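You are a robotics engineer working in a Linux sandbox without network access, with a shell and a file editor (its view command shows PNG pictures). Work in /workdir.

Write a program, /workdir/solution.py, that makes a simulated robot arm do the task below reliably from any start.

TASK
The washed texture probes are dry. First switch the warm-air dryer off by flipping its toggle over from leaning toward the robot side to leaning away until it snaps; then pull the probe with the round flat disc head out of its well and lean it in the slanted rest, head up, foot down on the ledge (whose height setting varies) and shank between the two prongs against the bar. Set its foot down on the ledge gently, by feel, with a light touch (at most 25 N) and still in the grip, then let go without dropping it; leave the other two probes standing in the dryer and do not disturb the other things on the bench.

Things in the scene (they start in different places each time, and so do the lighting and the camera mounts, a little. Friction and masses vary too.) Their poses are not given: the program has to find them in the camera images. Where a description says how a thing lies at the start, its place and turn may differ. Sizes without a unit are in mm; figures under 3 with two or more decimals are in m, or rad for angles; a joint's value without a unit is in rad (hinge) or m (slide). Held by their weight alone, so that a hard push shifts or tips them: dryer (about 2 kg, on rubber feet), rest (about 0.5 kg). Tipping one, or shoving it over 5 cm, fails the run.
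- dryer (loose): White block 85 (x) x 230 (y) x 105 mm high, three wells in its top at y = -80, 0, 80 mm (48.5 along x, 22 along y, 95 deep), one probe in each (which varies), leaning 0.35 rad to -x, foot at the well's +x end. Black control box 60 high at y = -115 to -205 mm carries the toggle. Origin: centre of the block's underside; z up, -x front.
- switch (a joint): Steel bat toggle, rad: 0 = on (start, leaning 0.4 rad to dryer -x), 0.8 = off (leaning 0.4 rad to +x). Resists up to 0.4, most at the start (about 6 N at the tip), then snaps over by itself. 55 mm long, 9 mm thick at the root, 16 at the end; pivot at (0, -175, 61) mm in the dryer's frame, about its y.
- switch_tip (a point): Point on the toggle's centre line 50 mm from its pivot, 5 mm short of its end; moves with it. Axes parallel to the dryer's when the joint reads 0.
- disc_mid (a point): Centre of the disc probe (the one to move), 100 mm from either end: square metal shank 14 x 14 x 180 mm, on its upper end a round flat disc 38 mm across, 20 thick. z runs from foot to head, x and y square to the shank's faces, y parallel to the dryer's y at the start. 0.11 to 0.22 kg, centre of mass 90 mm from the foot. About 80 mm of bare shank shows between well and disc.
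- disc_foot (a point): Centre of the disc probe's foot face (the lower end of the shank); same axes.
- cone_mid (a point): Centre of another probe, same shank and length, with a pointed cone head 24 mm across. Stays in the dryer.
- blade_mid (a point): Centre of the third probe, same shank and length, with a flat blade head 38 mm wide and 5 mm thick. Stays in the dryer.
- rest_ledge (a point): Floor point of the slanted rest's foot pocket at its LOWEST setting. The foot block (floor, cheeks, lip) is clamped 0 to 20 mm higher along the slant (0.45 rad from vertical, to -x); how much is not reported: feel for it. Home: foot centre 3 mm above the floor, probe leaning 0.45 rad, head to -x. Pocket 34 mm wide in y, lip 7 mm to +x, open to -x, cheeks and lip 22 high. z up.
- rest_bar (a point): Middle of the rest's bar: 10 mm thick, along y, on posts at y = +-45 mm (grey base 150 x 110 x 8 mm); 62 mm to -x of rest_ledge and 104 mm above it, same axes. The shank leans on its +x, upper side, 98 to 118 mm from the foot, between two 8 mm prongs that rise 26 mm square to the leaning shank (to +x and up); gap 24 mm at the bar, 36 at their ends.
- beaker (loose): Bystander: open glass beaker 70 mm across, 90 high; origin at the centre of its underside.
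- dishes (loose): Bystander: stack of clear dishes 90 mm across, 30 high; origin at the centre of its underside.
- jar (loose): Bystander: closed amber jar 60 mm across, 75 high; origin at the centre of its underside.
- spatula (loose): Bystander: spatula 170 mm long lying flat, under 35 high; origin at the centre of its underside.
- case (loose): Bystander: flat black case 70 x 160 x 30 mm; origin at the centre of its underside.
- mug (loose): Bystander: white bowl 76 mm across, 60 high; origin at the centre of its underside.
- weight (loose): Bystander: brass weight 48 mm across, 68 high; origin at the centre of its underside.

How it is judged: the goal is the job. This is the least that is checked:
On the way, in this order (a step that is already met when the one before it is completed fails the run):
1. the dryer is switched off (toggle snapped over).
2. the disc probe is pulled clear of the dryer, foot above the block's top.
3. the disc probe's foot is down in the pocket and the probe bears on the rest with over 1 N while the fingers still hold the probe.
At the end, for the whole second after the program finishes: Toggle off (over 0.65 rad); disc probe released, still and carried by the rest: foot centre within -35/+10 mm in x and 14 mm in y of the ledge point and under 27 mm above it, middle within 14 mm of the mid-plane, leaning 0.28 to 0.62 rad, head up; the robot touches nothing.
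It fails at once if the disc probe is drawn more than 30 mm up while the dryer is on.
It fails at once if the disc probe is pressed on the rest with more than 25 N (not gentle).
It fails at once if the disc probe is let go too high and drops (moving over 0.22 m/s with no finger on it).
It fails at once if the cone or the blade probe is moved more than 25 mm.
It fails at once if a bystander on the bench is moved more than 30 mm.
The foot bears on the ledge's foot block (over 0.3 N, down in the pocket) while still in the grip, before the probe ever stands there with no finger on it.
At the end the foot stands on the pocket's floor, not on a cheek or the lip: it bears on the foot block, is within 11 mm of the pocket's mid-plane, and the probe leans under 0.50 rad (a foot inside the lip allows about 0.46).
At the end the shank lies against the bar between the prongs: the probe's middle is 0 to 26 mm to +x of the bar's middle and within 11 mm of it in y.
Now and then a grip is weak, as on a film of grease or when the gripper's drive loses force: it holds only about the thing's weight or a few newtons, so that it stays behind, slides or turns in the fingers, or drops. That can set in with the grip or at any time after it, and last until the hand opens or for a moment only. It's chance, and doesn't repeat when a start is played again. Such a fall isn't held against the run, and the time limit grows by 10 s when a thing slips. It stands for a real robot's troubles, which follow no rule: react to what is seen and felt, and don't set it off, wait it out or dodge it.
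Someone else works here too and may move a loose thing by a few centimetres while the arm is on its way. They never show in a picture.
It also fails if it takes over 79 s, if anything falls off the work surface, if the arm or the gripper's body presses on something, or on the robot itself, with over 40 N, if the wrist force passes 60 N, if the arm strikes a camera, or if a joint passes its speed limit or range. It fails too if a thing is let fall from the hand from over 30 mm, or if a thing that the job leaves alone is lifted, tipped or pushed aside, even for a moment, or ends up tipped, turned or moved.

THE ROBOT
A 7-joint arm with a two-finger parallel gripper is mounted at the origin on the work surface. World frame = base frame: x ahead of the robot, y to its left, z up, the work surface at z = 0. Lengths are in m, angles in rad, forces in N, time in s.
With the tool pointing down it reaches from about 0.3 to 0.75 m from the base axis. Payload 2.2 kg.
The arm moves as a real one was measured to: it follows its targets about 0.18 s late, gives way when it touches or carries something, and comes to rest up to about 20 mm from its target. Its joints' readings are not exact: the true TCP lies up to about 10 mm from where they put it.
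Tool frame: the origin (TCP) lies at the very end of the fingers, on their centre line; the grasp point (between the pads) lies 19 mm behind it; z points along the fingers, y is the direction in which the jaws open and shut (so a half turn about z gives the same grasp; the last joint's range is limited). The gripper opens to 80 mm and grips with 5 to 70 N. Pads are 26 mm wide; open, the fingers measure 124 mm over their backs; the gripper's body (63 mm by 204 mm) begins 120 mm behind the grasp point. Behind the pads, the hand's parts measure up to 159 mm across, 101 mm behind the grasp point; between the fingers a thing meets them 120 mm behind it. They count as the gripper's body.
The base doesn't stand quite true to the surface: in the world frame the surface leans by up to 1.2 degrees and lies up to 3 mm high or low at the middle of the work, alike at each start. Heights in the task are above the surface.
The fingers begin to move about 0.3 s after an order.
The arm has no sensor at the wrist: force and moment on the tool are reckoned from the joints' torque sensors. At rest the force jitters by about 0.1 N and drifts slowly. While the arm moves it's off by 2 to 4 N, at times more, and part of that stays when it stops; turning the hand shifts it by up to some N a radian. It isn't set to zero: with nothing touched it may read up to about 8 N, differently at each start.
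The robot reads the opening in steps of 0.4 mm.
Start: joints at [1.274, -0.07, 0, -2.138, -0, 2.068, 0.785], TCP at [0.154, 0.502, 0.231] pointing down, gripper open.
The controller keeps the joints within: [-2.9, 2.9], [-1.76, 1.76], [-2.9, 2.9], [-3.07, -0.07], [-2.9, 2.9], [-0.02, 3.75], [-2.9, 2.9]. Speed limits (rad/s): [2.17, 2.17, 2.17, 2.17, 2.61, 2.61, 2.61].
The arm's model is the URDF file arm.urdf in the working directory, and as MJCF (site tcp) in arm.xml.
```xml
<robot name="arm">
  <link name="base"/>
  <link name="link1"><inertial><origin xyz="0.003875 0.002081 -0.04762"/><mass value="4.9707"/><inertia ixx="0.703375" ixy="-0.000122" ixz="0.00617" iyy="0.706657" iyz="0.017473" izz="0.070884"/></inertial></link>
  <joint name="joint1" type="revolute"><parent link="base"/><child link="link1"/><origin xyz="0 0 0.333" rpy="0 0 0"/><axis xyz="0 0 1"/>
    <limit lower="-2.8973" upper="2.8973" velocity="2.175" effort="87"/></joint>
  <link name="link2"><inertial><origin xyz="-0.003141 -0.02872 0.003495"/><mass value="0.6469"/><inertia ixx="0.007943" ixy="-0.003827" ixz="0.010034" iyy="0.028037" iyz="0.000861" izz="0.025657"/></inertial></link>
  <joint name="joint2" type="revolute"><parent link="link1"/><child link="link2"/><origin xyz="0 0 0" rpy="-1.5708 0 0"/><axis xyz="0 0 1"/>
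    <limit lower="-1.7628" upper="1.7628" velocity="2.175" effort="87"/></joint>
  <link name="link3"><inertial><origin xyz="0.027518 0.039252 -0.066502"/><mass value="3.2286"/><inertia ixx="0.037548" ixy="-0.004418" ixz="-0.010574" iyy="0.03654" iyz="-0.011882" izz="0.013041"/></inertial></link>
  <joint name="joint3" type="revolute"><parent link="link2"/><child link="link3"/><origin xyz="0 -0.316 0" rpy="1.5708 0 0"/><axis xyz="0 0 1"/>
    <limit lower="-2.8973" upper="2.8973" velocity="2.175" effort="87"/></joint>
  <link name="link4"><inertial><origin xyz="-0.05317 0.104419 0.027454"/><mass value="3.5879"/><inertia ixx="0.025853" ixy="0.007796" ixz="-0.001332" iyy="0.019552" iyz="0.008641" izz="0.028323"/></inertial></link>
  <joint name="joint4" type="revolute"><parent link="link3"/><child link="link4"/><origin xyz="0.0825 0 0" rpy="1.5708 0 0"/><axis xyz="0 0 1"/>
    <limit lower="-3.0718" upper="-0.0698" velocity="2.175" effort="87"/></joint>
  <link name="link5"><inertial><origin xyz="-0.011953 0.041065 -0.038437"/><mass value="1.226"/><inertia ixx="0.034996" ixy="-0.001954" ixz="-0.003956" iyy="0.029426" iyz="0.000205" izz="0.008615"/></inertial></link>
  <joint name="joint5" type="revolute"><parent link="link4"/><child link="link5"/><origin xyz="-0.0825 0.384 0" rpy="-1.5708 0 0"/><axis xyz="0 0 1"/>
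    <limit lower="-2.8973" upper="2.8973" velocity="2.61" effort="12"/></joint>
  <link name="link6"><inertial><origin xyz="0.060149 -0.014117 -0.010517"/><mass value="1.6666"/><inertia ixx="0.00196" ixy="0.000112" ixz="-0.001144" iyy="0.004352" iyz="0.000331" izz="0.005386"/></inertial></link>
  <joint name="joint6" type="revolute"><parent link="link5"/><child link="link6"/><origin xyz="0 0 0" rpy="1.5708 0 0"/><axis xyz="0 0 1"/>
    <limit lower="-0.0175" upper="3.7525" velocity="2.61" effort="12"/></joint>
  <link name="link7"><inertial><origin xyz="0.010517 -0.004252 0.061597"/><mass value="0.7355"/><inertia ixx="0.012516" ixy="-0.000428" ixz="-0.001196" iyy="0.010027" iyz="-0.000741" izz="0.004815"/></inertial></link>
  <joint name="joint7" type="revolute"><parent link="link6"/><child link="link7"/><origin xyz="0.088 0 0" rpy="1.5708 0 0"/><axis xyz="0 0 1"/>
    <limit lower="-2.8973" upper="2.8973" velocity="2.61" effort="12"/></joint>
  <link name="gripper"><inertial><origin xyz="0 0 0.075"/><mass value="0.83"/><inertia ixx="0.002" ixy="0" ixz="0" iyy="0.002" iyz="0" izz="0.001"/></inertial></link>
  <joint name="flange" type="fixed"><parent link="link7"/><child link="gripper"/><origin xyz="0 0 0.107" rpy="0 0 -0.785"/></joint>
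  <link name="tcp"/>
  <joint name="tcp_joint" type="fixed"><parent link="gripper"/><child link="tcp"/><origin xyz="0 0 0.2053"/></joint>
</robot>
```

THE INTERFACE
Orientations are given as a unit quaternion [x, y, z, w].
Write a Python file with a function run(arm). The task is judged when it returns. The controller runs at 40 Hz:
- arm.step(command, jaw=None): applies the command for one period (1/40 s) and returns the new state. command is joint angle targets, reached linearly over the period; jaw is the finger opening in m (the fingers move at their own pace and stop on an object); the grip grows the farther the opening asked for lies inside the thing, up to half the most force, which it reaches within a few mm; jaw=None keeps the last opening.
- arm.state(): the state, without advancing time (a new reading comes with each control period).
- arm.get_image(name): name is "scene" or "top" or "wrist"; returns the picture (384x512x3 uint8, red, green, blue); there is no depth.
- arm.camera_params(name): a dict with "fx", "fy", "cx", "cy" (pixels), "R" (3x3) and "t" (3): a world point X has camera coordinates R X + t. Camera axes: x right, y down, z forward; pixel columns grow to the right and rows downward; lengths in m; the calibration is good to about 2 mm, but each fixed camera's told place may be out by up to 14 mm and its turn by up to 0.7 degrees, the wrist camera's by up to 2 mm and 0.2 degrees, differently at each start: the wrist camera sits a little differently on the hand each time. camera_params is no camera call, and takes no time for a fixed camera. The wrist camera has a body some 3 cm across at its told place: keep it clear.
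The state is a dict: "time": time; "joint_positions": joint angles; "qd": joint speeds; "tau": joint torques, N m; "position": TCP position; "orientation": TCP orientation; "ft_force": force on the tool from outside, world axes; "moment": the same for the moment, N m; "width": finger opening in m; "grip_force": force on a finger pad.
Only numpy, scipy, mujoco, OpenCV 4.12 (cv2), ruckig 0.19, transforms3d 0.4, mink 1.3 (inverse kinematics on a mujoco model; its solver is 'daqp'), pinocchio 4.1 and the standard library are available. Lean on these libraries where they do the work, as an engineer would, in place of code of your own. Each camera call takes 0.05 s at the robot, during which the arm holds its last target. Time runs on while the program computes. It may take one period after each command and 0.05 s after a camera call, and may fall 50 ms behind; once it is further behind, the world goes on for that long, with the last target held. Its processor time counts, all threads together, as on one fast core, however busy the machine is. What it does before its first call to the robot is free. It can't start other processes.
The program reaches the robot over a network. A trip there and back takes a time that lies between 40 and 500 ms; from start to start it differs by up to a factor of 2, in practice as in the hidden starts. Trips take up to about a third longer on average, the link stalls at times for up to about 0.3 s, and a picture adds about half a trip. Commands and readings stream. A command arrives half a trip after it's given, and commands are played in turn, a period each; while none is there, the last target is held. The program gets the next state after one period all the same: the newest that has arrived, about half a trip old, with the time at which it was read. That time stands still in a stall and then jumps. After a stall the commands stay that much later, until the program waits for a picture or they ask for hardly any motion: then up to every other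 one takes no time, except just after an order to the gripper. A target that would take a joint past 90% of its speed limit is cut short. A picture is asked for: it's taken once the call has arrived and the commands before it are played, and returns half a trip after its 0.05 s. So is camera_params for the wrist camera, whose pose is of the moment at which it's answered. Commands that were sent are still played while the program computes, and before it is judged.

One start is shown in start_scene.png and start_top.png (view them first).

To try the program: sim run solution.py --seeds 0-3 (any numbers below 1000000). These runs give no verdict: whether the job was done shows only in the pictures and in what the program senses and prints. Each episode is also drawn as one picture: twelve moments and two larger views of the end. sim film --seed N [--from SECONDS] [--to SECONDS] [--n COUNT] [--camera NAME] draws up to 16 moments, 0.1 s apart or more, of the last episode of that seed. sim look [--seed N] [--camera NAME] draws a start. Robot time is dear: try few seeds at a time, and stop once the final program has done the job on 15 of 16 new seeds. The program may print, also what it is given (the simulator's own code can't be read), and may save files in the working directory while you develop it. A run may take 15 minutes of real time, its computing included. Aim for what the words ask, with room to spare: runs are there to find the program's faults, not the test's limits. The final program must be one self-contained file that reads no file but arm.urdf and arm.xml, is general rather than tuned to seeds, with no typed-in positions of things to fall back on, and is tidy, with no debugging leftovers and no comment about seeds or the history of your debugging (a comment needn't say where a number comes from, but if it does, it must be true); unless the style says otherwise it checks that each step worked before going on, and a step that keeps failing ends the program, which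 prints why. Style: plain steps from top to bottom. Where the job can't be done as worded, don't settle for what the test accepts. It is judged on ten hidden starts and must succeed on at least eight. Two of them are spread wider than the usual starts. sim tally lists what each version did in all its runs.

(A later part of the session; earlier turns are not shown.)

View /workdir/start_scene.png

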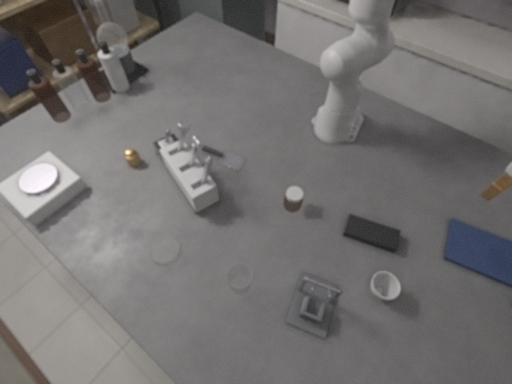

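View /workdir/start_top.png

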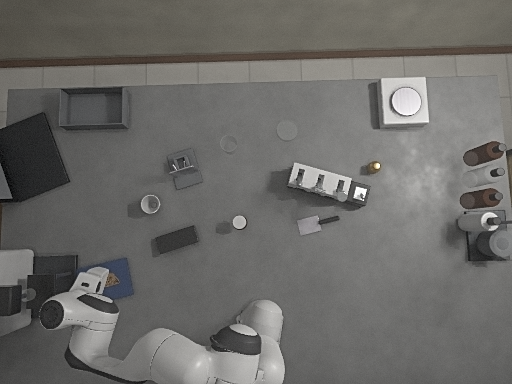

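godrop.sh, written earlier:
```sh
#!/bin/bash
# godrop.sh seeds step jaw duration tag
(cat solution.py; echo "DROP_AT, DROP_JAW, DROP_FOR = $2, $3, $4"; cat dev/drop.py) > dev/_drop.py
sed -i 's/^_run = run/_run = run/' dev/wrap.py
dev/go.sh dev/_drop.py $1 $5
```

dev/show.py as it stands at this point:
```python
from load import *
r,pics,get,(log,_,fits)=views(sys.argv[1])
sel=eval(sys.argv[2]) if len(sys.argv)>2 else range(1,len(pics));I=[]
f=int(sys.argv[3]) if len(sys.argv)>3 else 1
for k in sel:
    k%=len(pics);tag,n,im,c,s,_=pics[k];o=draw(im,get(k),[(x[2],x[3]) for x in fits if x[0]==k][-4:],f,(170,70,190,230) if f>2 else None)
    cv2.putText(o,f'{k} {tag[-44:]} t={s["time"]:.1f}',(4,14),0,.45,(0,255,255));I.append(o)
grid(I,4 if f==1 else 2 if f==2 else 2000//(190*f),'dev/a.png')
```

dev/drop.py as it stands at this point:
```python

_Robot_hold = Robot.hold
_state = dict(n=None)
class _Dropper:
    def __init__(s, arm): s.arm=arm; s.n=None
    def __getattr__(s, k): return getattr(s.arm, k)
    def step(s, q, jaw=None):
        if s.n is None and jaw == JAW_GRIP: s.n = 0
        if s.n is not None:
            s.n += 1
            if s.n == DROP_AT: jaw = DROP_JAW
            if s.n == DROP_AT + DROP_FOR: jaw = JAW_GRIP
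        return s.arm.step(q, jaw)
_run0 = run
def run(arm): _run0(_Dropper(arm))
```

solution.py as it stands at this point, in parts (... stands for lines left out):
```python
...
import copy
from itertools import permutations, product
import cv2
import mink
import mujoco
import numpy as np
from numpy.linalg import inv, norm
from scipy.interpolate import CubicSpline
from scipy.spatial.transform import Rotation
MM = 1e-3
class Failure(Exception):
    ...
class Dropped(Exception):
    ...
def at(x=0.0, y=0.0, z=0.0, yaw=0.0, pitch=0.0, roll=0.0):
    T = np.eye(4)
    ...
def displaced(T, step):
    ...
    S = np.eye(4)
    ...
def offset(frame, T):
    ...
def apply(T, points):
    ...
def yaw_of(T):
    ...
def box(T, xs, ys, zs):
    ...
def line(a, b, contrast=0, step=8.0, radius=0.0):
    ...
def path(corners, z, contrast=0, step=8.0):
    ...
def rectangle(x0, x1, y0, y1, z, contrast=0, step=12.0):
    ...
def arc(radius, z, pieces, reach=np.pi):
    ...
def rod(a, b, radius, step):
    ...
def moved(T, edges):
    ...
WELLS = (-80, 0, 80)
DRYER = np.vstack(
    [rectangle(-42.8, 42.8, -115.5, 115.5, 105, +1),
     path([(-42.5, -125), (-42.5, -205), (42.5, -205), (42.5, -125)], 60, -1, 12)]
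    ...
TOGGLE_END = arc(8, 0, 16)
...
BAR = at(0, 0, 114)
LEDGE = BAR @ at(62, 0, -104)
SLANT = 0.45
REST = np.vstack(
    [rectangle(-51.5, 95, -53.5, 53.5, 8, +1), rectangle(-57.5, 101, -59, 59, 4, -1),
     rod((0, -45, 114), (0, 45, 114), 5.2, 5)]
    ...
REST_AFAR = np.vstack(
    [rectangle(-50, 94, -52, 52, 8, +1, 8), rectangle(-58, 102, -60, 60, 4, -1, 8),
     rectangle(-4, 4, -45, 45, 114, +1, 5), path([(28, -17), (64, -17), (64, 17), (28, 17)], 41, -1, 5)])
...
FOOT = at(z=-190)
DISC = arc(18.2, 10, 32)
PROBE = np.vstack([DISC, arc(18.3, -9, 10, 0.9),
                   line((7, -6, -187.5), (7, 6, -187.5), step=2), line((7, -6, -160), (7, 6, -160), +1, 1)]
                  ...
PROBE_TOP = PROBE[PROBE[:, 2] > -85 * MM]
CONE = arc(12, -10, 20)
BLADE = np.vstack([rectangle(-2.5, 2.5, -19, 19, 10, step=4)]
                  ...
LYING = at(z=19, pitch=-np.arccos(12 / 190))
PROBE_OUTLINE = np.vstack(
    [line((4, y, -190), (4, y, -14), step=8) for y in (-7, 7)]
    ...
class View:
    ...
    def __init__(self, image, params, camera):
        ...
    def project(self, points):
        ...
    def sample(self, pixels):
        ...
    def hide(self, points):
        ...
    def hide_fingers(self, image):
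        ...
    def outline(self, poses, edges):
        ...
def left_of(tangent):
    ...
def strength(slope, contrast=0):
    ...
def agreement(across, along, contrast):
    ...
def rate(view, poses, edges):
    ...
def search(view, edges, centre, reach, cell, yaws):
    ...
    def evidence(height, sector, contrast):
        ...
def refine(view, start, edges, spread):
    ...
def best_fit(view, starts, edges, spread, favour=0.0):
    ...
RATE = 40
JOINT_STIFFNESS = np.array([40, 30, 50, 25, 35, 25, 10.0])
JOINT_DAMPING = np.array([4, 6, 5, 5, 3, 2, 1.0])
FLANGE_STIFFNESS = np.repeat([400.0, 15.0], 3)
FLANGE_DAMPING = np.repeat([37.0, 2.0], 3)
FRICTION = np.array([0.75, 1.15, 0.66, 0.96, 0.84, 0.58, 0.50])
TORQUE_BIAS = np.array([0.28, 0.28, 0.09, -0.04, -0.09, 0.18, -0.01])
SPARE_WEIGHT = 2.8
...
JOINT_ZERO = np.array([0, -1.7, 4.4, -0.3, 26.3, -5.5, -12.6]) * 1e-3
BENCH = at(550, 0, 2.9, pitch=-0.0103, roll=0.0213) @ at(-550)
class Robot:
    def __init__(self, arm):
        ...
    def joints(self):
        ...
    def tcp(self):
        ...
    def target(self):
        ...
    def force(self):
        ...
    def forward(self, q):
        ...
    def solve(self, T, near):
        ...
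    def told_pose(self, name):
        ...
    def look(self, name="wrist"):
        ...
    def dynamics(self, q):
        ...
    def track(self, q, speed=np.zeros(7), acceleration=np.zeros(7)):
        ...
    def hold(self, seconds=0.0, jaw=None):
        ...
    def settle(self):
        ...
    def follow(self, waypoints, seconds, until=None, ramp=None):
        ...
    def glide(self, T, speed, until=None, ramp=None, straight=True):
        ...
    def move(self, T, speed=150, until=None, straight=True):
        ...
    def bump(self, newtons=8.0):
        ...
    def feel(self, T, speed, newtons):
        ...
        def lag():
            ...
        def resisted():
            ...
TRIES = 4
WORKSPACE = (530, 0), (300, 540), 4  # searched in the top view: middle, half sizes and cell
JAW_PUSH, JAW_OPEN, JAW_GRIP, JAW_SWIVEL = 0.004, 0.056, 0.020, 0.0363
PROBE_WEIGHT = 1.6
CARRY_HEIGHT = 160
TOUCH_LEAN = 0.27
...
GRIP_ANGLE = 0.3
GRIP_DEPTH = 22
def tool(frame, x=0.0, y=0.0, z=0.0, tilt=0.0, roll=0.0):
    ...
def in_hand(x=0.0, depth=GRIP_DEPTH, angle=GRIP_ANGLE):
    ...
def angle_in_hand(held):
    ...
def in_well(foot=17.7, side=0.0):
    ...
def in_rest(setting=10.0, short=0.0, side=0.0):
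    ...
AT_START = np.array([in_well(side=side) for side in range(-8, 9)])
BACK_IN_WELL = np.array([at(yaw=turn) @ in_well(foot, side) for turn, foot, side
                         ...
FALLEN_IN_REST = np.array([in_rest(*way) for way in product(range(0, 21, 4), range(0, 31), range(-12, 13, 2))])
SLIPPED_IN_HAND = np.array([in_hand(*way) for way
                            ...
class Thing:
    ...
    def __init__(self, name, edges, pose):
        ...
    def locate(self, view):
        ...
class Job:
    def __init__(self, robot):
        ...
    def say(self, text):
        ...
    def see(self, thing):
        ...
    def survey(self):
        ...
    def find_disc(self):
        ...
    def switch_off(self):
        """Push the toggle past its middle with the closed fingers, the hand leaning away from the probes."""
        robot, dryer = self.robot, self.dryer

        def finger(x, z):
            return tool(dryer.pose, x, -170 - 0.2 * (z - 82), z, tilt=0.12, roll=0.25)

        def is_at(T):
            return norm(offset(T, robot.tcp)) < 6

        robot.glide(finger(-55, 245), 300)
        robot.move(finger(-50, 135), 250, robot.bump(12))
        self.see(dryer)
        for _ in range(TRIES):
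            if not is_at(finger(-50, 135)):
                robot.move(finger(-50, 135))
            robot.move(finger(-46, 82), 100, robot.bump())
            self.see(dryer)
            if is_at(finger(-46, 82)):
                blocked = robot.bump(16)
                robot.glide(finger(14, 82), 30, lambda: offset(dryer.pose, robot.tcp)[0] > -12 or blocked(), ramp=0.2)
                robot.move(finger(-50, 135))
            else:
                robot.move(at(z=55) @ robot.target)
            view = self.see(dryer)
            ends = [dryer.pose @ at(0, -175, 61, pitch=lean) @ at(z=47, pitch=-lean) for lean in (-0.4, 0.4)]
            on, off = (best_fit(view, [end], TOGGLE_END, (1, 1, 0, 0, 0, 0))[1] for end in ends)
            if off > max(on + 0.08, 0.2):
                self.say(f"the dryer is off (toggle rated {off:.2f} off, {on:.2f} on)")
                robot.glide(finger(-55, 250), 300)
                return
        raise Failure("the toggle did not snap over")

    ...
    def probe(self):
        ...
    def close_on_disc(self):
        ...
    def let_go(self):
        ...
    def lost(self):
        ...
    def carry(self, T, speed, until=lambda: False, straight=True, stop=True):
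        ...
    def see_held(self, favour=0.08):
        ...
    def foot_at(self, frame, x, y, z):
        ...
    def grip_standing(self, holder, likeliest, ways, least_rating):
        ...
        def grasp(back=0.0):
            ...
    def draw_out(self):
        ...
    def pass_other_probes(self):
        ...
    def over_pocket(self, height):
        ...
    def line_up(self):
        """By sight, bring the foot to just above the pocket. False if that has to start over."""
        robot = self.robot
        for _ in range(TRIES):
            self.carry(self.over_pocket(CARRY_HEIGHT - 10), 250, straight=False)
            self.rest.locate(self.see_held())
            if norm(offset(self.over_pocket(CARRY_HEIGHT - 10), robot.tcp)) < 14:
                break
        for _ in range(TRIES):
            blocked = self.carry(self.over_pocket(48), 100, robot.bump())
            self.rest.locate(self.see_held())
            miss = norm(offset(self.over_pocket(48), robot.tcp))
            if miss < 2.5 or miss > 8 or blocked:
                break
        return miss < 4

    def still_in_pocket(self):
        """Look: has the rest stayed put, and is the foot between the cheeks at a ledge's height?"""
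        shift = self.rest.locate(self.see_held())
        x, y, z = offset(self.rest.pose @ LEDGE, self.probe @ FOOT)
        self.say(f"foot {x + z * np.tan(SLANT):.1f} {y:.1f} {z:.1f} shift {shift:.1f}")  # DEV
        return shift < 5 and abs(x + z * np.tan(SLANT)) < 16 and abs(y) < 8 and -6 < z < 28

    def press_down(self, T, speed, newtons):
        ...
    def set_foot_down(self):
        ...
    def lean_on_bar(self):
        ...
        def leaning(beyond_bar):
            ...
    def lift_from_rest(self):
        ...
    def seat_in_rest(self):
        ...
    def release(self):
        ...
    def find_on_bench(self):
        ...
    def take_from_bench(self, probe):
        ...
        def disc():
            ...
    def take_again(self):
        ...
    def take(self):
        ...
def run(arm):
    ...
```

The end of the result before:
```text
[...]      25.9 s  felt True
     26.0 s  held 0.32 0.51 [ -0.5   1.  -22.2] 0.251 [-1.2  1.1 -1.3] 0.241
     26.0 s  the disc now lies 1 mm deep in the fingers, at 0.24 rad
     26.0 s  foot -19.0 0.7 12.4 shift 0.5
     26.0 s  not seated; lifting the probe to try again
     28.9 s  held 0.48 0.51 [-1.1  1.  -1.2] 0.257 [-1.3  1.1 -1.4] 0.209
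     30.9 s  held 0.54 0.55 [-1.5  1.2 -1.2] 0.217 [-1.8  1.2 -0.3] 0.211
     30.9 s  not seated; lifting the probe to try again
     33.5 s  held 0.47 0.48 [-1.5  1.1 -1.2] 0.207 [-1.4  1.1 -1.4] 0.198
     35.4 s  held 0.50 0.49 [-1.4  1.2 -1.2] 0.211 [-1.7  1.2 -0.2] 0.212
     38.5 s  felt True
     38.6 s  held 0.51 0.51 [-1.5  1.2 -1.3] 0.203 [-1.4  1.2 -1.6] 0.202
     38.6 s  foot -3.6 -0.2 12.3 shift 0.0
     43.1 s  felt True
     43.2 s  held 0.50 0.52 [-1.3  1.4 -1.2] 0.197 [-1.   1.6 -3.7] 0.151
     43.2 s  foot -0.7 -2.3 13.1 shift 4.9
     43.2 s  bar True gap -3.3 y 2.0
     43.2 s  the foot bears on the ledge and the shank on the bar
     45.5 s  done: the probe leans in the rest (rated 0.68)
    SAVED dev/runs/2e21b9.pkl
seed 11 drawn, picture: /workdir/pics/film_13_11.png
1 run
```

```bash
cd /workdir; python3 dev/show.py e_10 "range(7,23)" 
```

View /workdir/pics/film_13_11.png

View /workdir/pics/film_12_10.png

```text
Traceback (most recent call last):
  File "/workdir/dev/show.py", line 6, in <module>
    k%=len(pics);tag,n,im,c,s,_=pics[k];o=draw(im,get(k),[(x[2],x[3]) for x in fits if x[0]==k][-4:],f,(170,70,190,230) if f>2 else None)
                                                  ~~~^^^
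  File "/workdir/dev/load.py", line 13, in get
    def get(k): a.p=pics[k];return r.look(pics[k][1])
                                   ~~~~~~^^^^^^^^^^^^
  File "/workdir/solution.py", line 344, in look
    view = View(image, self.cameras[name], self.tcp @ self.mount if name == "wrist" else self.told_pose(name))
  File "/workdir/solution.py", line 145, in __init__
    grey = image.mean(2) / (np.median(image[::4, ::4]) + 20)
           ^^^^^^^^^^
AttributeError: 'NoneType' object has no attribute 'mean'
```

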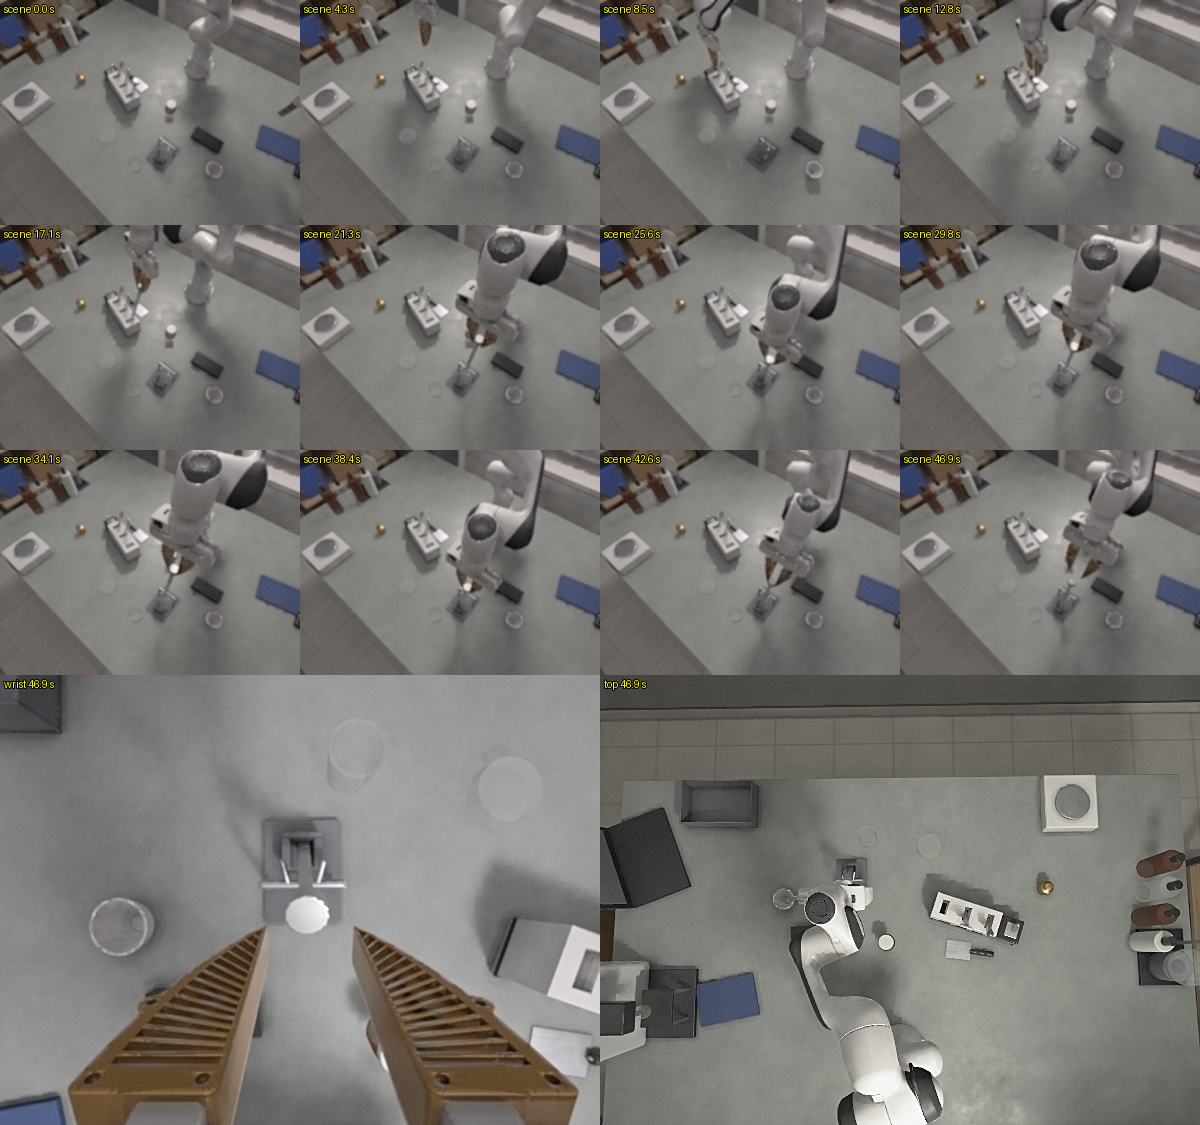

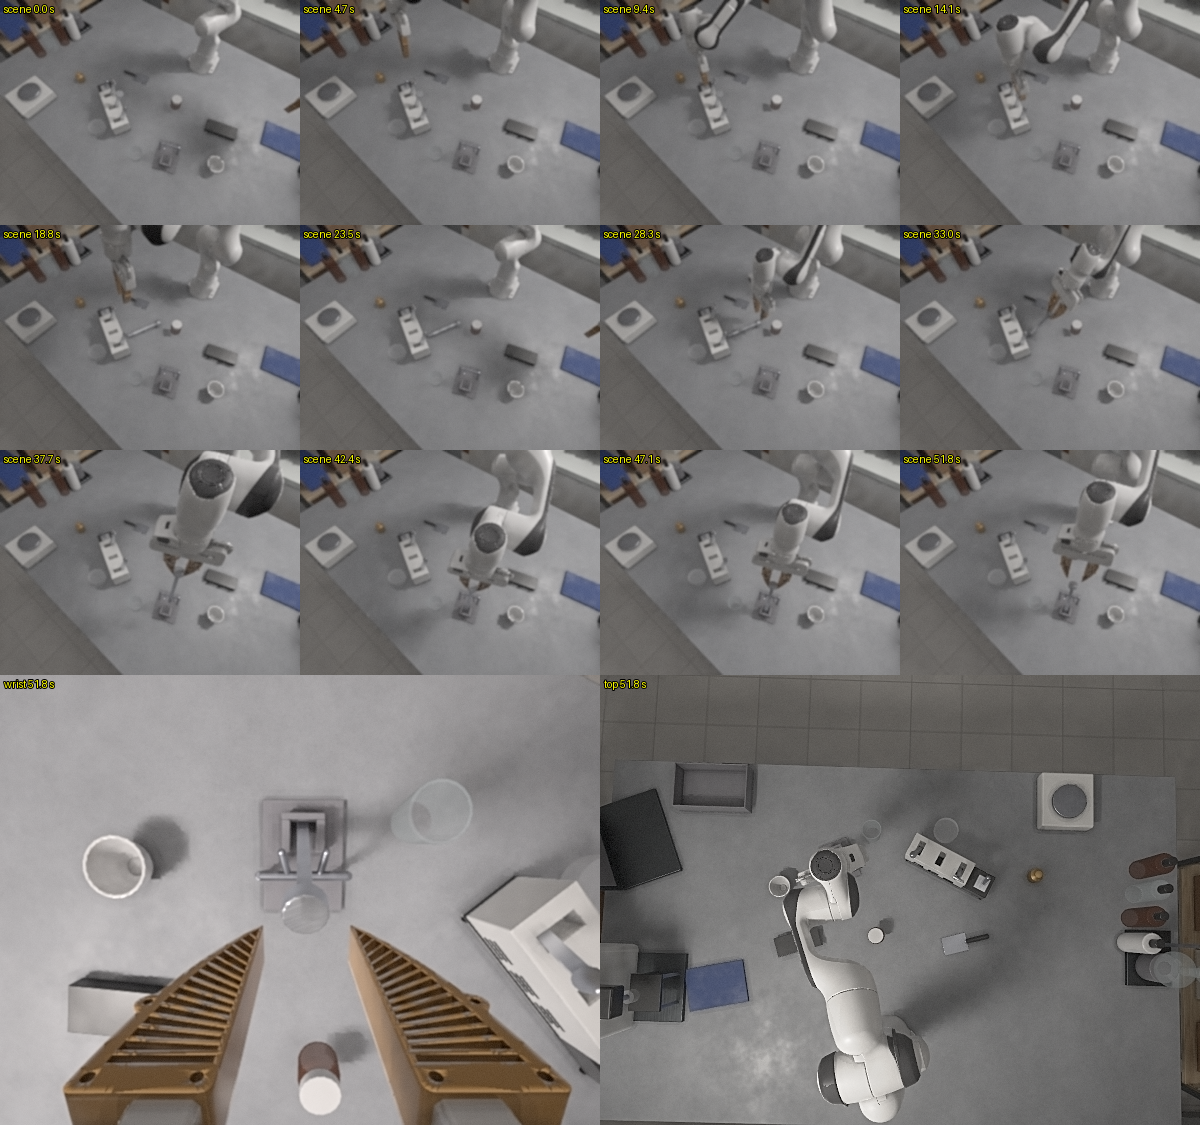

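```bash
cd /workdir; python3 - <<'EOF'
s=open('dev/p2.py').read()
a=s.index("        for _ in range(TRIES):\n            blocked = self.carry(self.over_pocket(48)");b=s.index("    def still_in_pocket")
s=s[:a]+'''        for _ in range(TRIES):
            blocked = self.carry(self.over_pocket(48), 100, robot.bump())
            shift = self.rest.locate(self.see_held())
            if blocked or shift > 8:
                return False
            if norm(offset(self.over_pocket(48), robot.tcp)) < 3:
                break
        return norm(offset(self.over_pocket(48), robot.tcp)) < 6

'''+s[b:]
open('dev/p2.py','w').write(s)
EOF
cat dev/p1.py dev/p2.py > solution.py; sed -i 's/^for k in sel:/for k in [k for k in sel if k<len(pics)]:/' dev/show.py
sed -i 's/            if s.n == DROP_AT + DROP_FOR: jaw = JAW_GRIP/            if s.n == DROP_AT + DROP_FOR: jaw = JAW_GRIP/' dev/drop.py
dev/godrop.sh 12 32 0.0370 9999 f;  dev/godrop.sh 13 48 0.044 25 f; dev/godrop.sh 14 330 0.046 30 f
```

```text
seed 12: ran (32.64 s, 1.5 s of it while the program computed)
  peaks (forces smoothed over 0.04 s; joint_speed as a share of its limit): {'wrist_N': 10.64, 'joint_speed': 0.56}
  printed:
      0.2 s  dryer near [0.61 0.05], rest near [0.55 0.34]
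      2.4 s  the disc probe is in the well at y = -80 mm (lead 0.53)
      9.6 s  the dryer is off (toggle rated 0.60 off, 0.06 on)
     11.7 s  disc at [ 0.4  0.1 -0.4] rating 0.53
     14.3 s  gripped 34.8 mm with 35 N
     16.2 s  held 0.31 0.55 [  0.7   0.2 -21.9] 0.324 [  0.8   0.5 -20.4] 0.017
     16.2 s  the disc now lies 20 mm deep in the fingers, at 0.02 rad
     16.2 s  the probe is clear of the dryer
     19.9 s  held 0.38 0.39 [  1.    0.1 -20.2] -0.016 [  0.6   0.1 -18.4] -0.018
     21.8 s  held 0.39 0.39 [  1.1   0.  -20.3] -0.005 [  0.6   0.  -18.7] -0.001
     24.9 s  felt True
     25.1 s  held 0.52 0.53 [  0.8  -0.1 -20.3] -0.026 [  1.   -0.1 -19.4] -0.032
     25.1 s  foot -1.5 0.5 13.5 shift 0.8
     30.9 s  felt True
     31.1 s  held 0.31 0.40 [  0.6  -0.  -20.5] -0.036 [  0.9   0.1 -20.6] -0.136
     31.1 s  the disc now lies 21 mm deep in the fingers, at -0.14 rad
     31.1 s  stopped: the rest is not to be seen
    SAVED dev/runs/3f9798.pkl
seed 12 drawn, picture: /workdir/pics/film_14_12.png
1 run
seed 13: ran (42.88 s, 1.8 s of it while the program computed)
  peaks (forces smoothed over 0.04 s; joint_speed as a share of its limit): {'wrist_N': 9.89, 'joint_speed': 0.59}; upsets: ['rest was moved 32 mm at 1.6 s']
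  printed:
      0.2 s  dryer near [ 0.6  -0.19], rest near [0.52 0.33]
      3.0 s  the disc probe is in the well at y = -80 mm (lead 0.52)
     10.3 s  the dryer is off (toggle rated 0.54 off, 0.06 on)
     12.4 s  disc at [-0.8 -0.3  0.4] rating 0.35
     15.0 s  gripped 34.8 mm with 35 N
     16.8 s  the probe slipped out of the fingers
     19.2 s  disc at [ 1.3 -2.1 -0. ] rating 0.46
     21.9 s  gripped 34.8 mm with 35 N
     24.1 s  held 0.51 0.49 [ -0.2   0.8 -22. ] 0.268 [  1.2   0.8 -24.3] 0.326
     24.1 s  the probe is clear of the dryer
     28.5 s  held 0.39 0.44 [  0.    1.2 -21.9] 0.262 [  0.9   1.3 -23.7] 0.201
     29.7 s  held 0.45 0.47 [  0.1   1.2 -21.9] 0.260 [  1.2   1.1 -23.8] 0.254
     31.6 s  held 0.51 0.54 [  0.1   1.1 -22. ] 0.267 [  1.2   1.1 -24. ] 0.261
     35.0 s  felt True
     35.1 s  held 0.58 0.59 [ -0.2   1.  -22. ] 0.265 [  1.2   1.  -24. ] 0.257
     35.1 s  foot -0.5 0.7 16.2 shift 0.4
     39.0 s  felt True
     39.2 s  held 0.59 0.58 [ -0.2   0.9 -22.1] 0.242 [  1.    0.8 -24.2] 0.235
     39.2 s  foot 4.2 -0.1 17.8 shift 0.4
     39.2 s  bar True gap -0.5 y 0.2
     39.2 s  the foot bears on the ledge and the shank on the bar
     41.5 s  done: the probe leans in the rest (rated 0.58)
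    SAVED dev/runs/566896.pkl
seed 13 drawn, picture: /workdir/pics/film_15_13.png
1 run
seed 14: ran (48.49 s, 1.98 s of it while the program computed)
  peaks (forces smoothed over 0.04 s; joint_speed as a share of its limit): {'wrist_N': 9.57, 'joint_speed': 0.61}
  printed:
      0.1 s  dryer near [ 0.51 -0.01], rest near [0.59 0.26]
      2.8 s  the disc probe is in the well at y = 0 mm (lead 0.81)
      9.8 s  the dryer is off (toggle rated 0.56 off, 0.03 on)
     12.2 s  disc at [-0.5  0.3  0.3] rating 0.44
     14.7 s  gripped 34.8 mm with 35 N
     16.6 s  held 0.45 0.55 [  0.1   0.6 -21.9] 0.328 [  0.9   0.7 -22.4] 0.191
     16.6 s  the disc now lies 22 mm deep in the fingers, at 0.19 rad
     16.6 s  the probe is clear of the dryer
     20.4 s  held 0.46 0.45 [  0.9   1.  -22.4] 0.193 [ -1.    0.9 -18.2] 0.201
     22.3 s  held 0.45 0.45 [  0.9   1.1 -22.4] 0.194 [  0.9   1.1 -22.1] 0.194
     27.2 s  felt True
     27.4 s  the probe slipped out of the fingers
     29.9 s  disc at [9.2 0.4 9.8] rating 0.45
     30.8 s  disc at [9.8 0.1 9.4] rating 0.44
     33.3 s  gripped 33.4 mm with 35 N
     33.4 s  held 0.49 0.53 [ -0.    0.5 -22. ] 0.307 [ -1.1   0.7 -20.1] 0.260
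     33.4 s  the disc now lies 20 mm deep in the fingers, at 0.26 rad
     36.2 s  held 0.43 0.44 [ -1.    0.7 -20.1] 0.295 [ -1.1   0.7 -20.1] 0.297
     38.1 s  held 0.49 0.49 [ -1.1   0.8 -20.1] 0.299 [ -1.1   0.8 -20.2] 0.299
     41.0 s  felt True
     41.1 s  held 0.56 0.54 [ -1.4   0.7 -20.1] 0.303 [ -1.1   0.7 -20.2] 0.292
     41.1 s  foot -1.2 0.6 16.5 shift 0.1
     44.8 s  felt True
     44.9 s  held 0.57 0.57 [ -1.4   0.6 -20.1] 0.286 [ -1.2   0.6 -20.3] 0.281
     44.9 s  foot 4.2 0.9 17.0 shift 0.3
     44.9 s  bar True gap 0.3 y -1.1
     44.9 s  the foot bears on the ledge and the shank on the bar
     47.2 s  done: the probe leans in the rest (rated 0.52)
    SAVED dev/runs/5297dc.pkl
seed 14 drawn, picture: /workdir/pics/film_16_14.png
1 run
```

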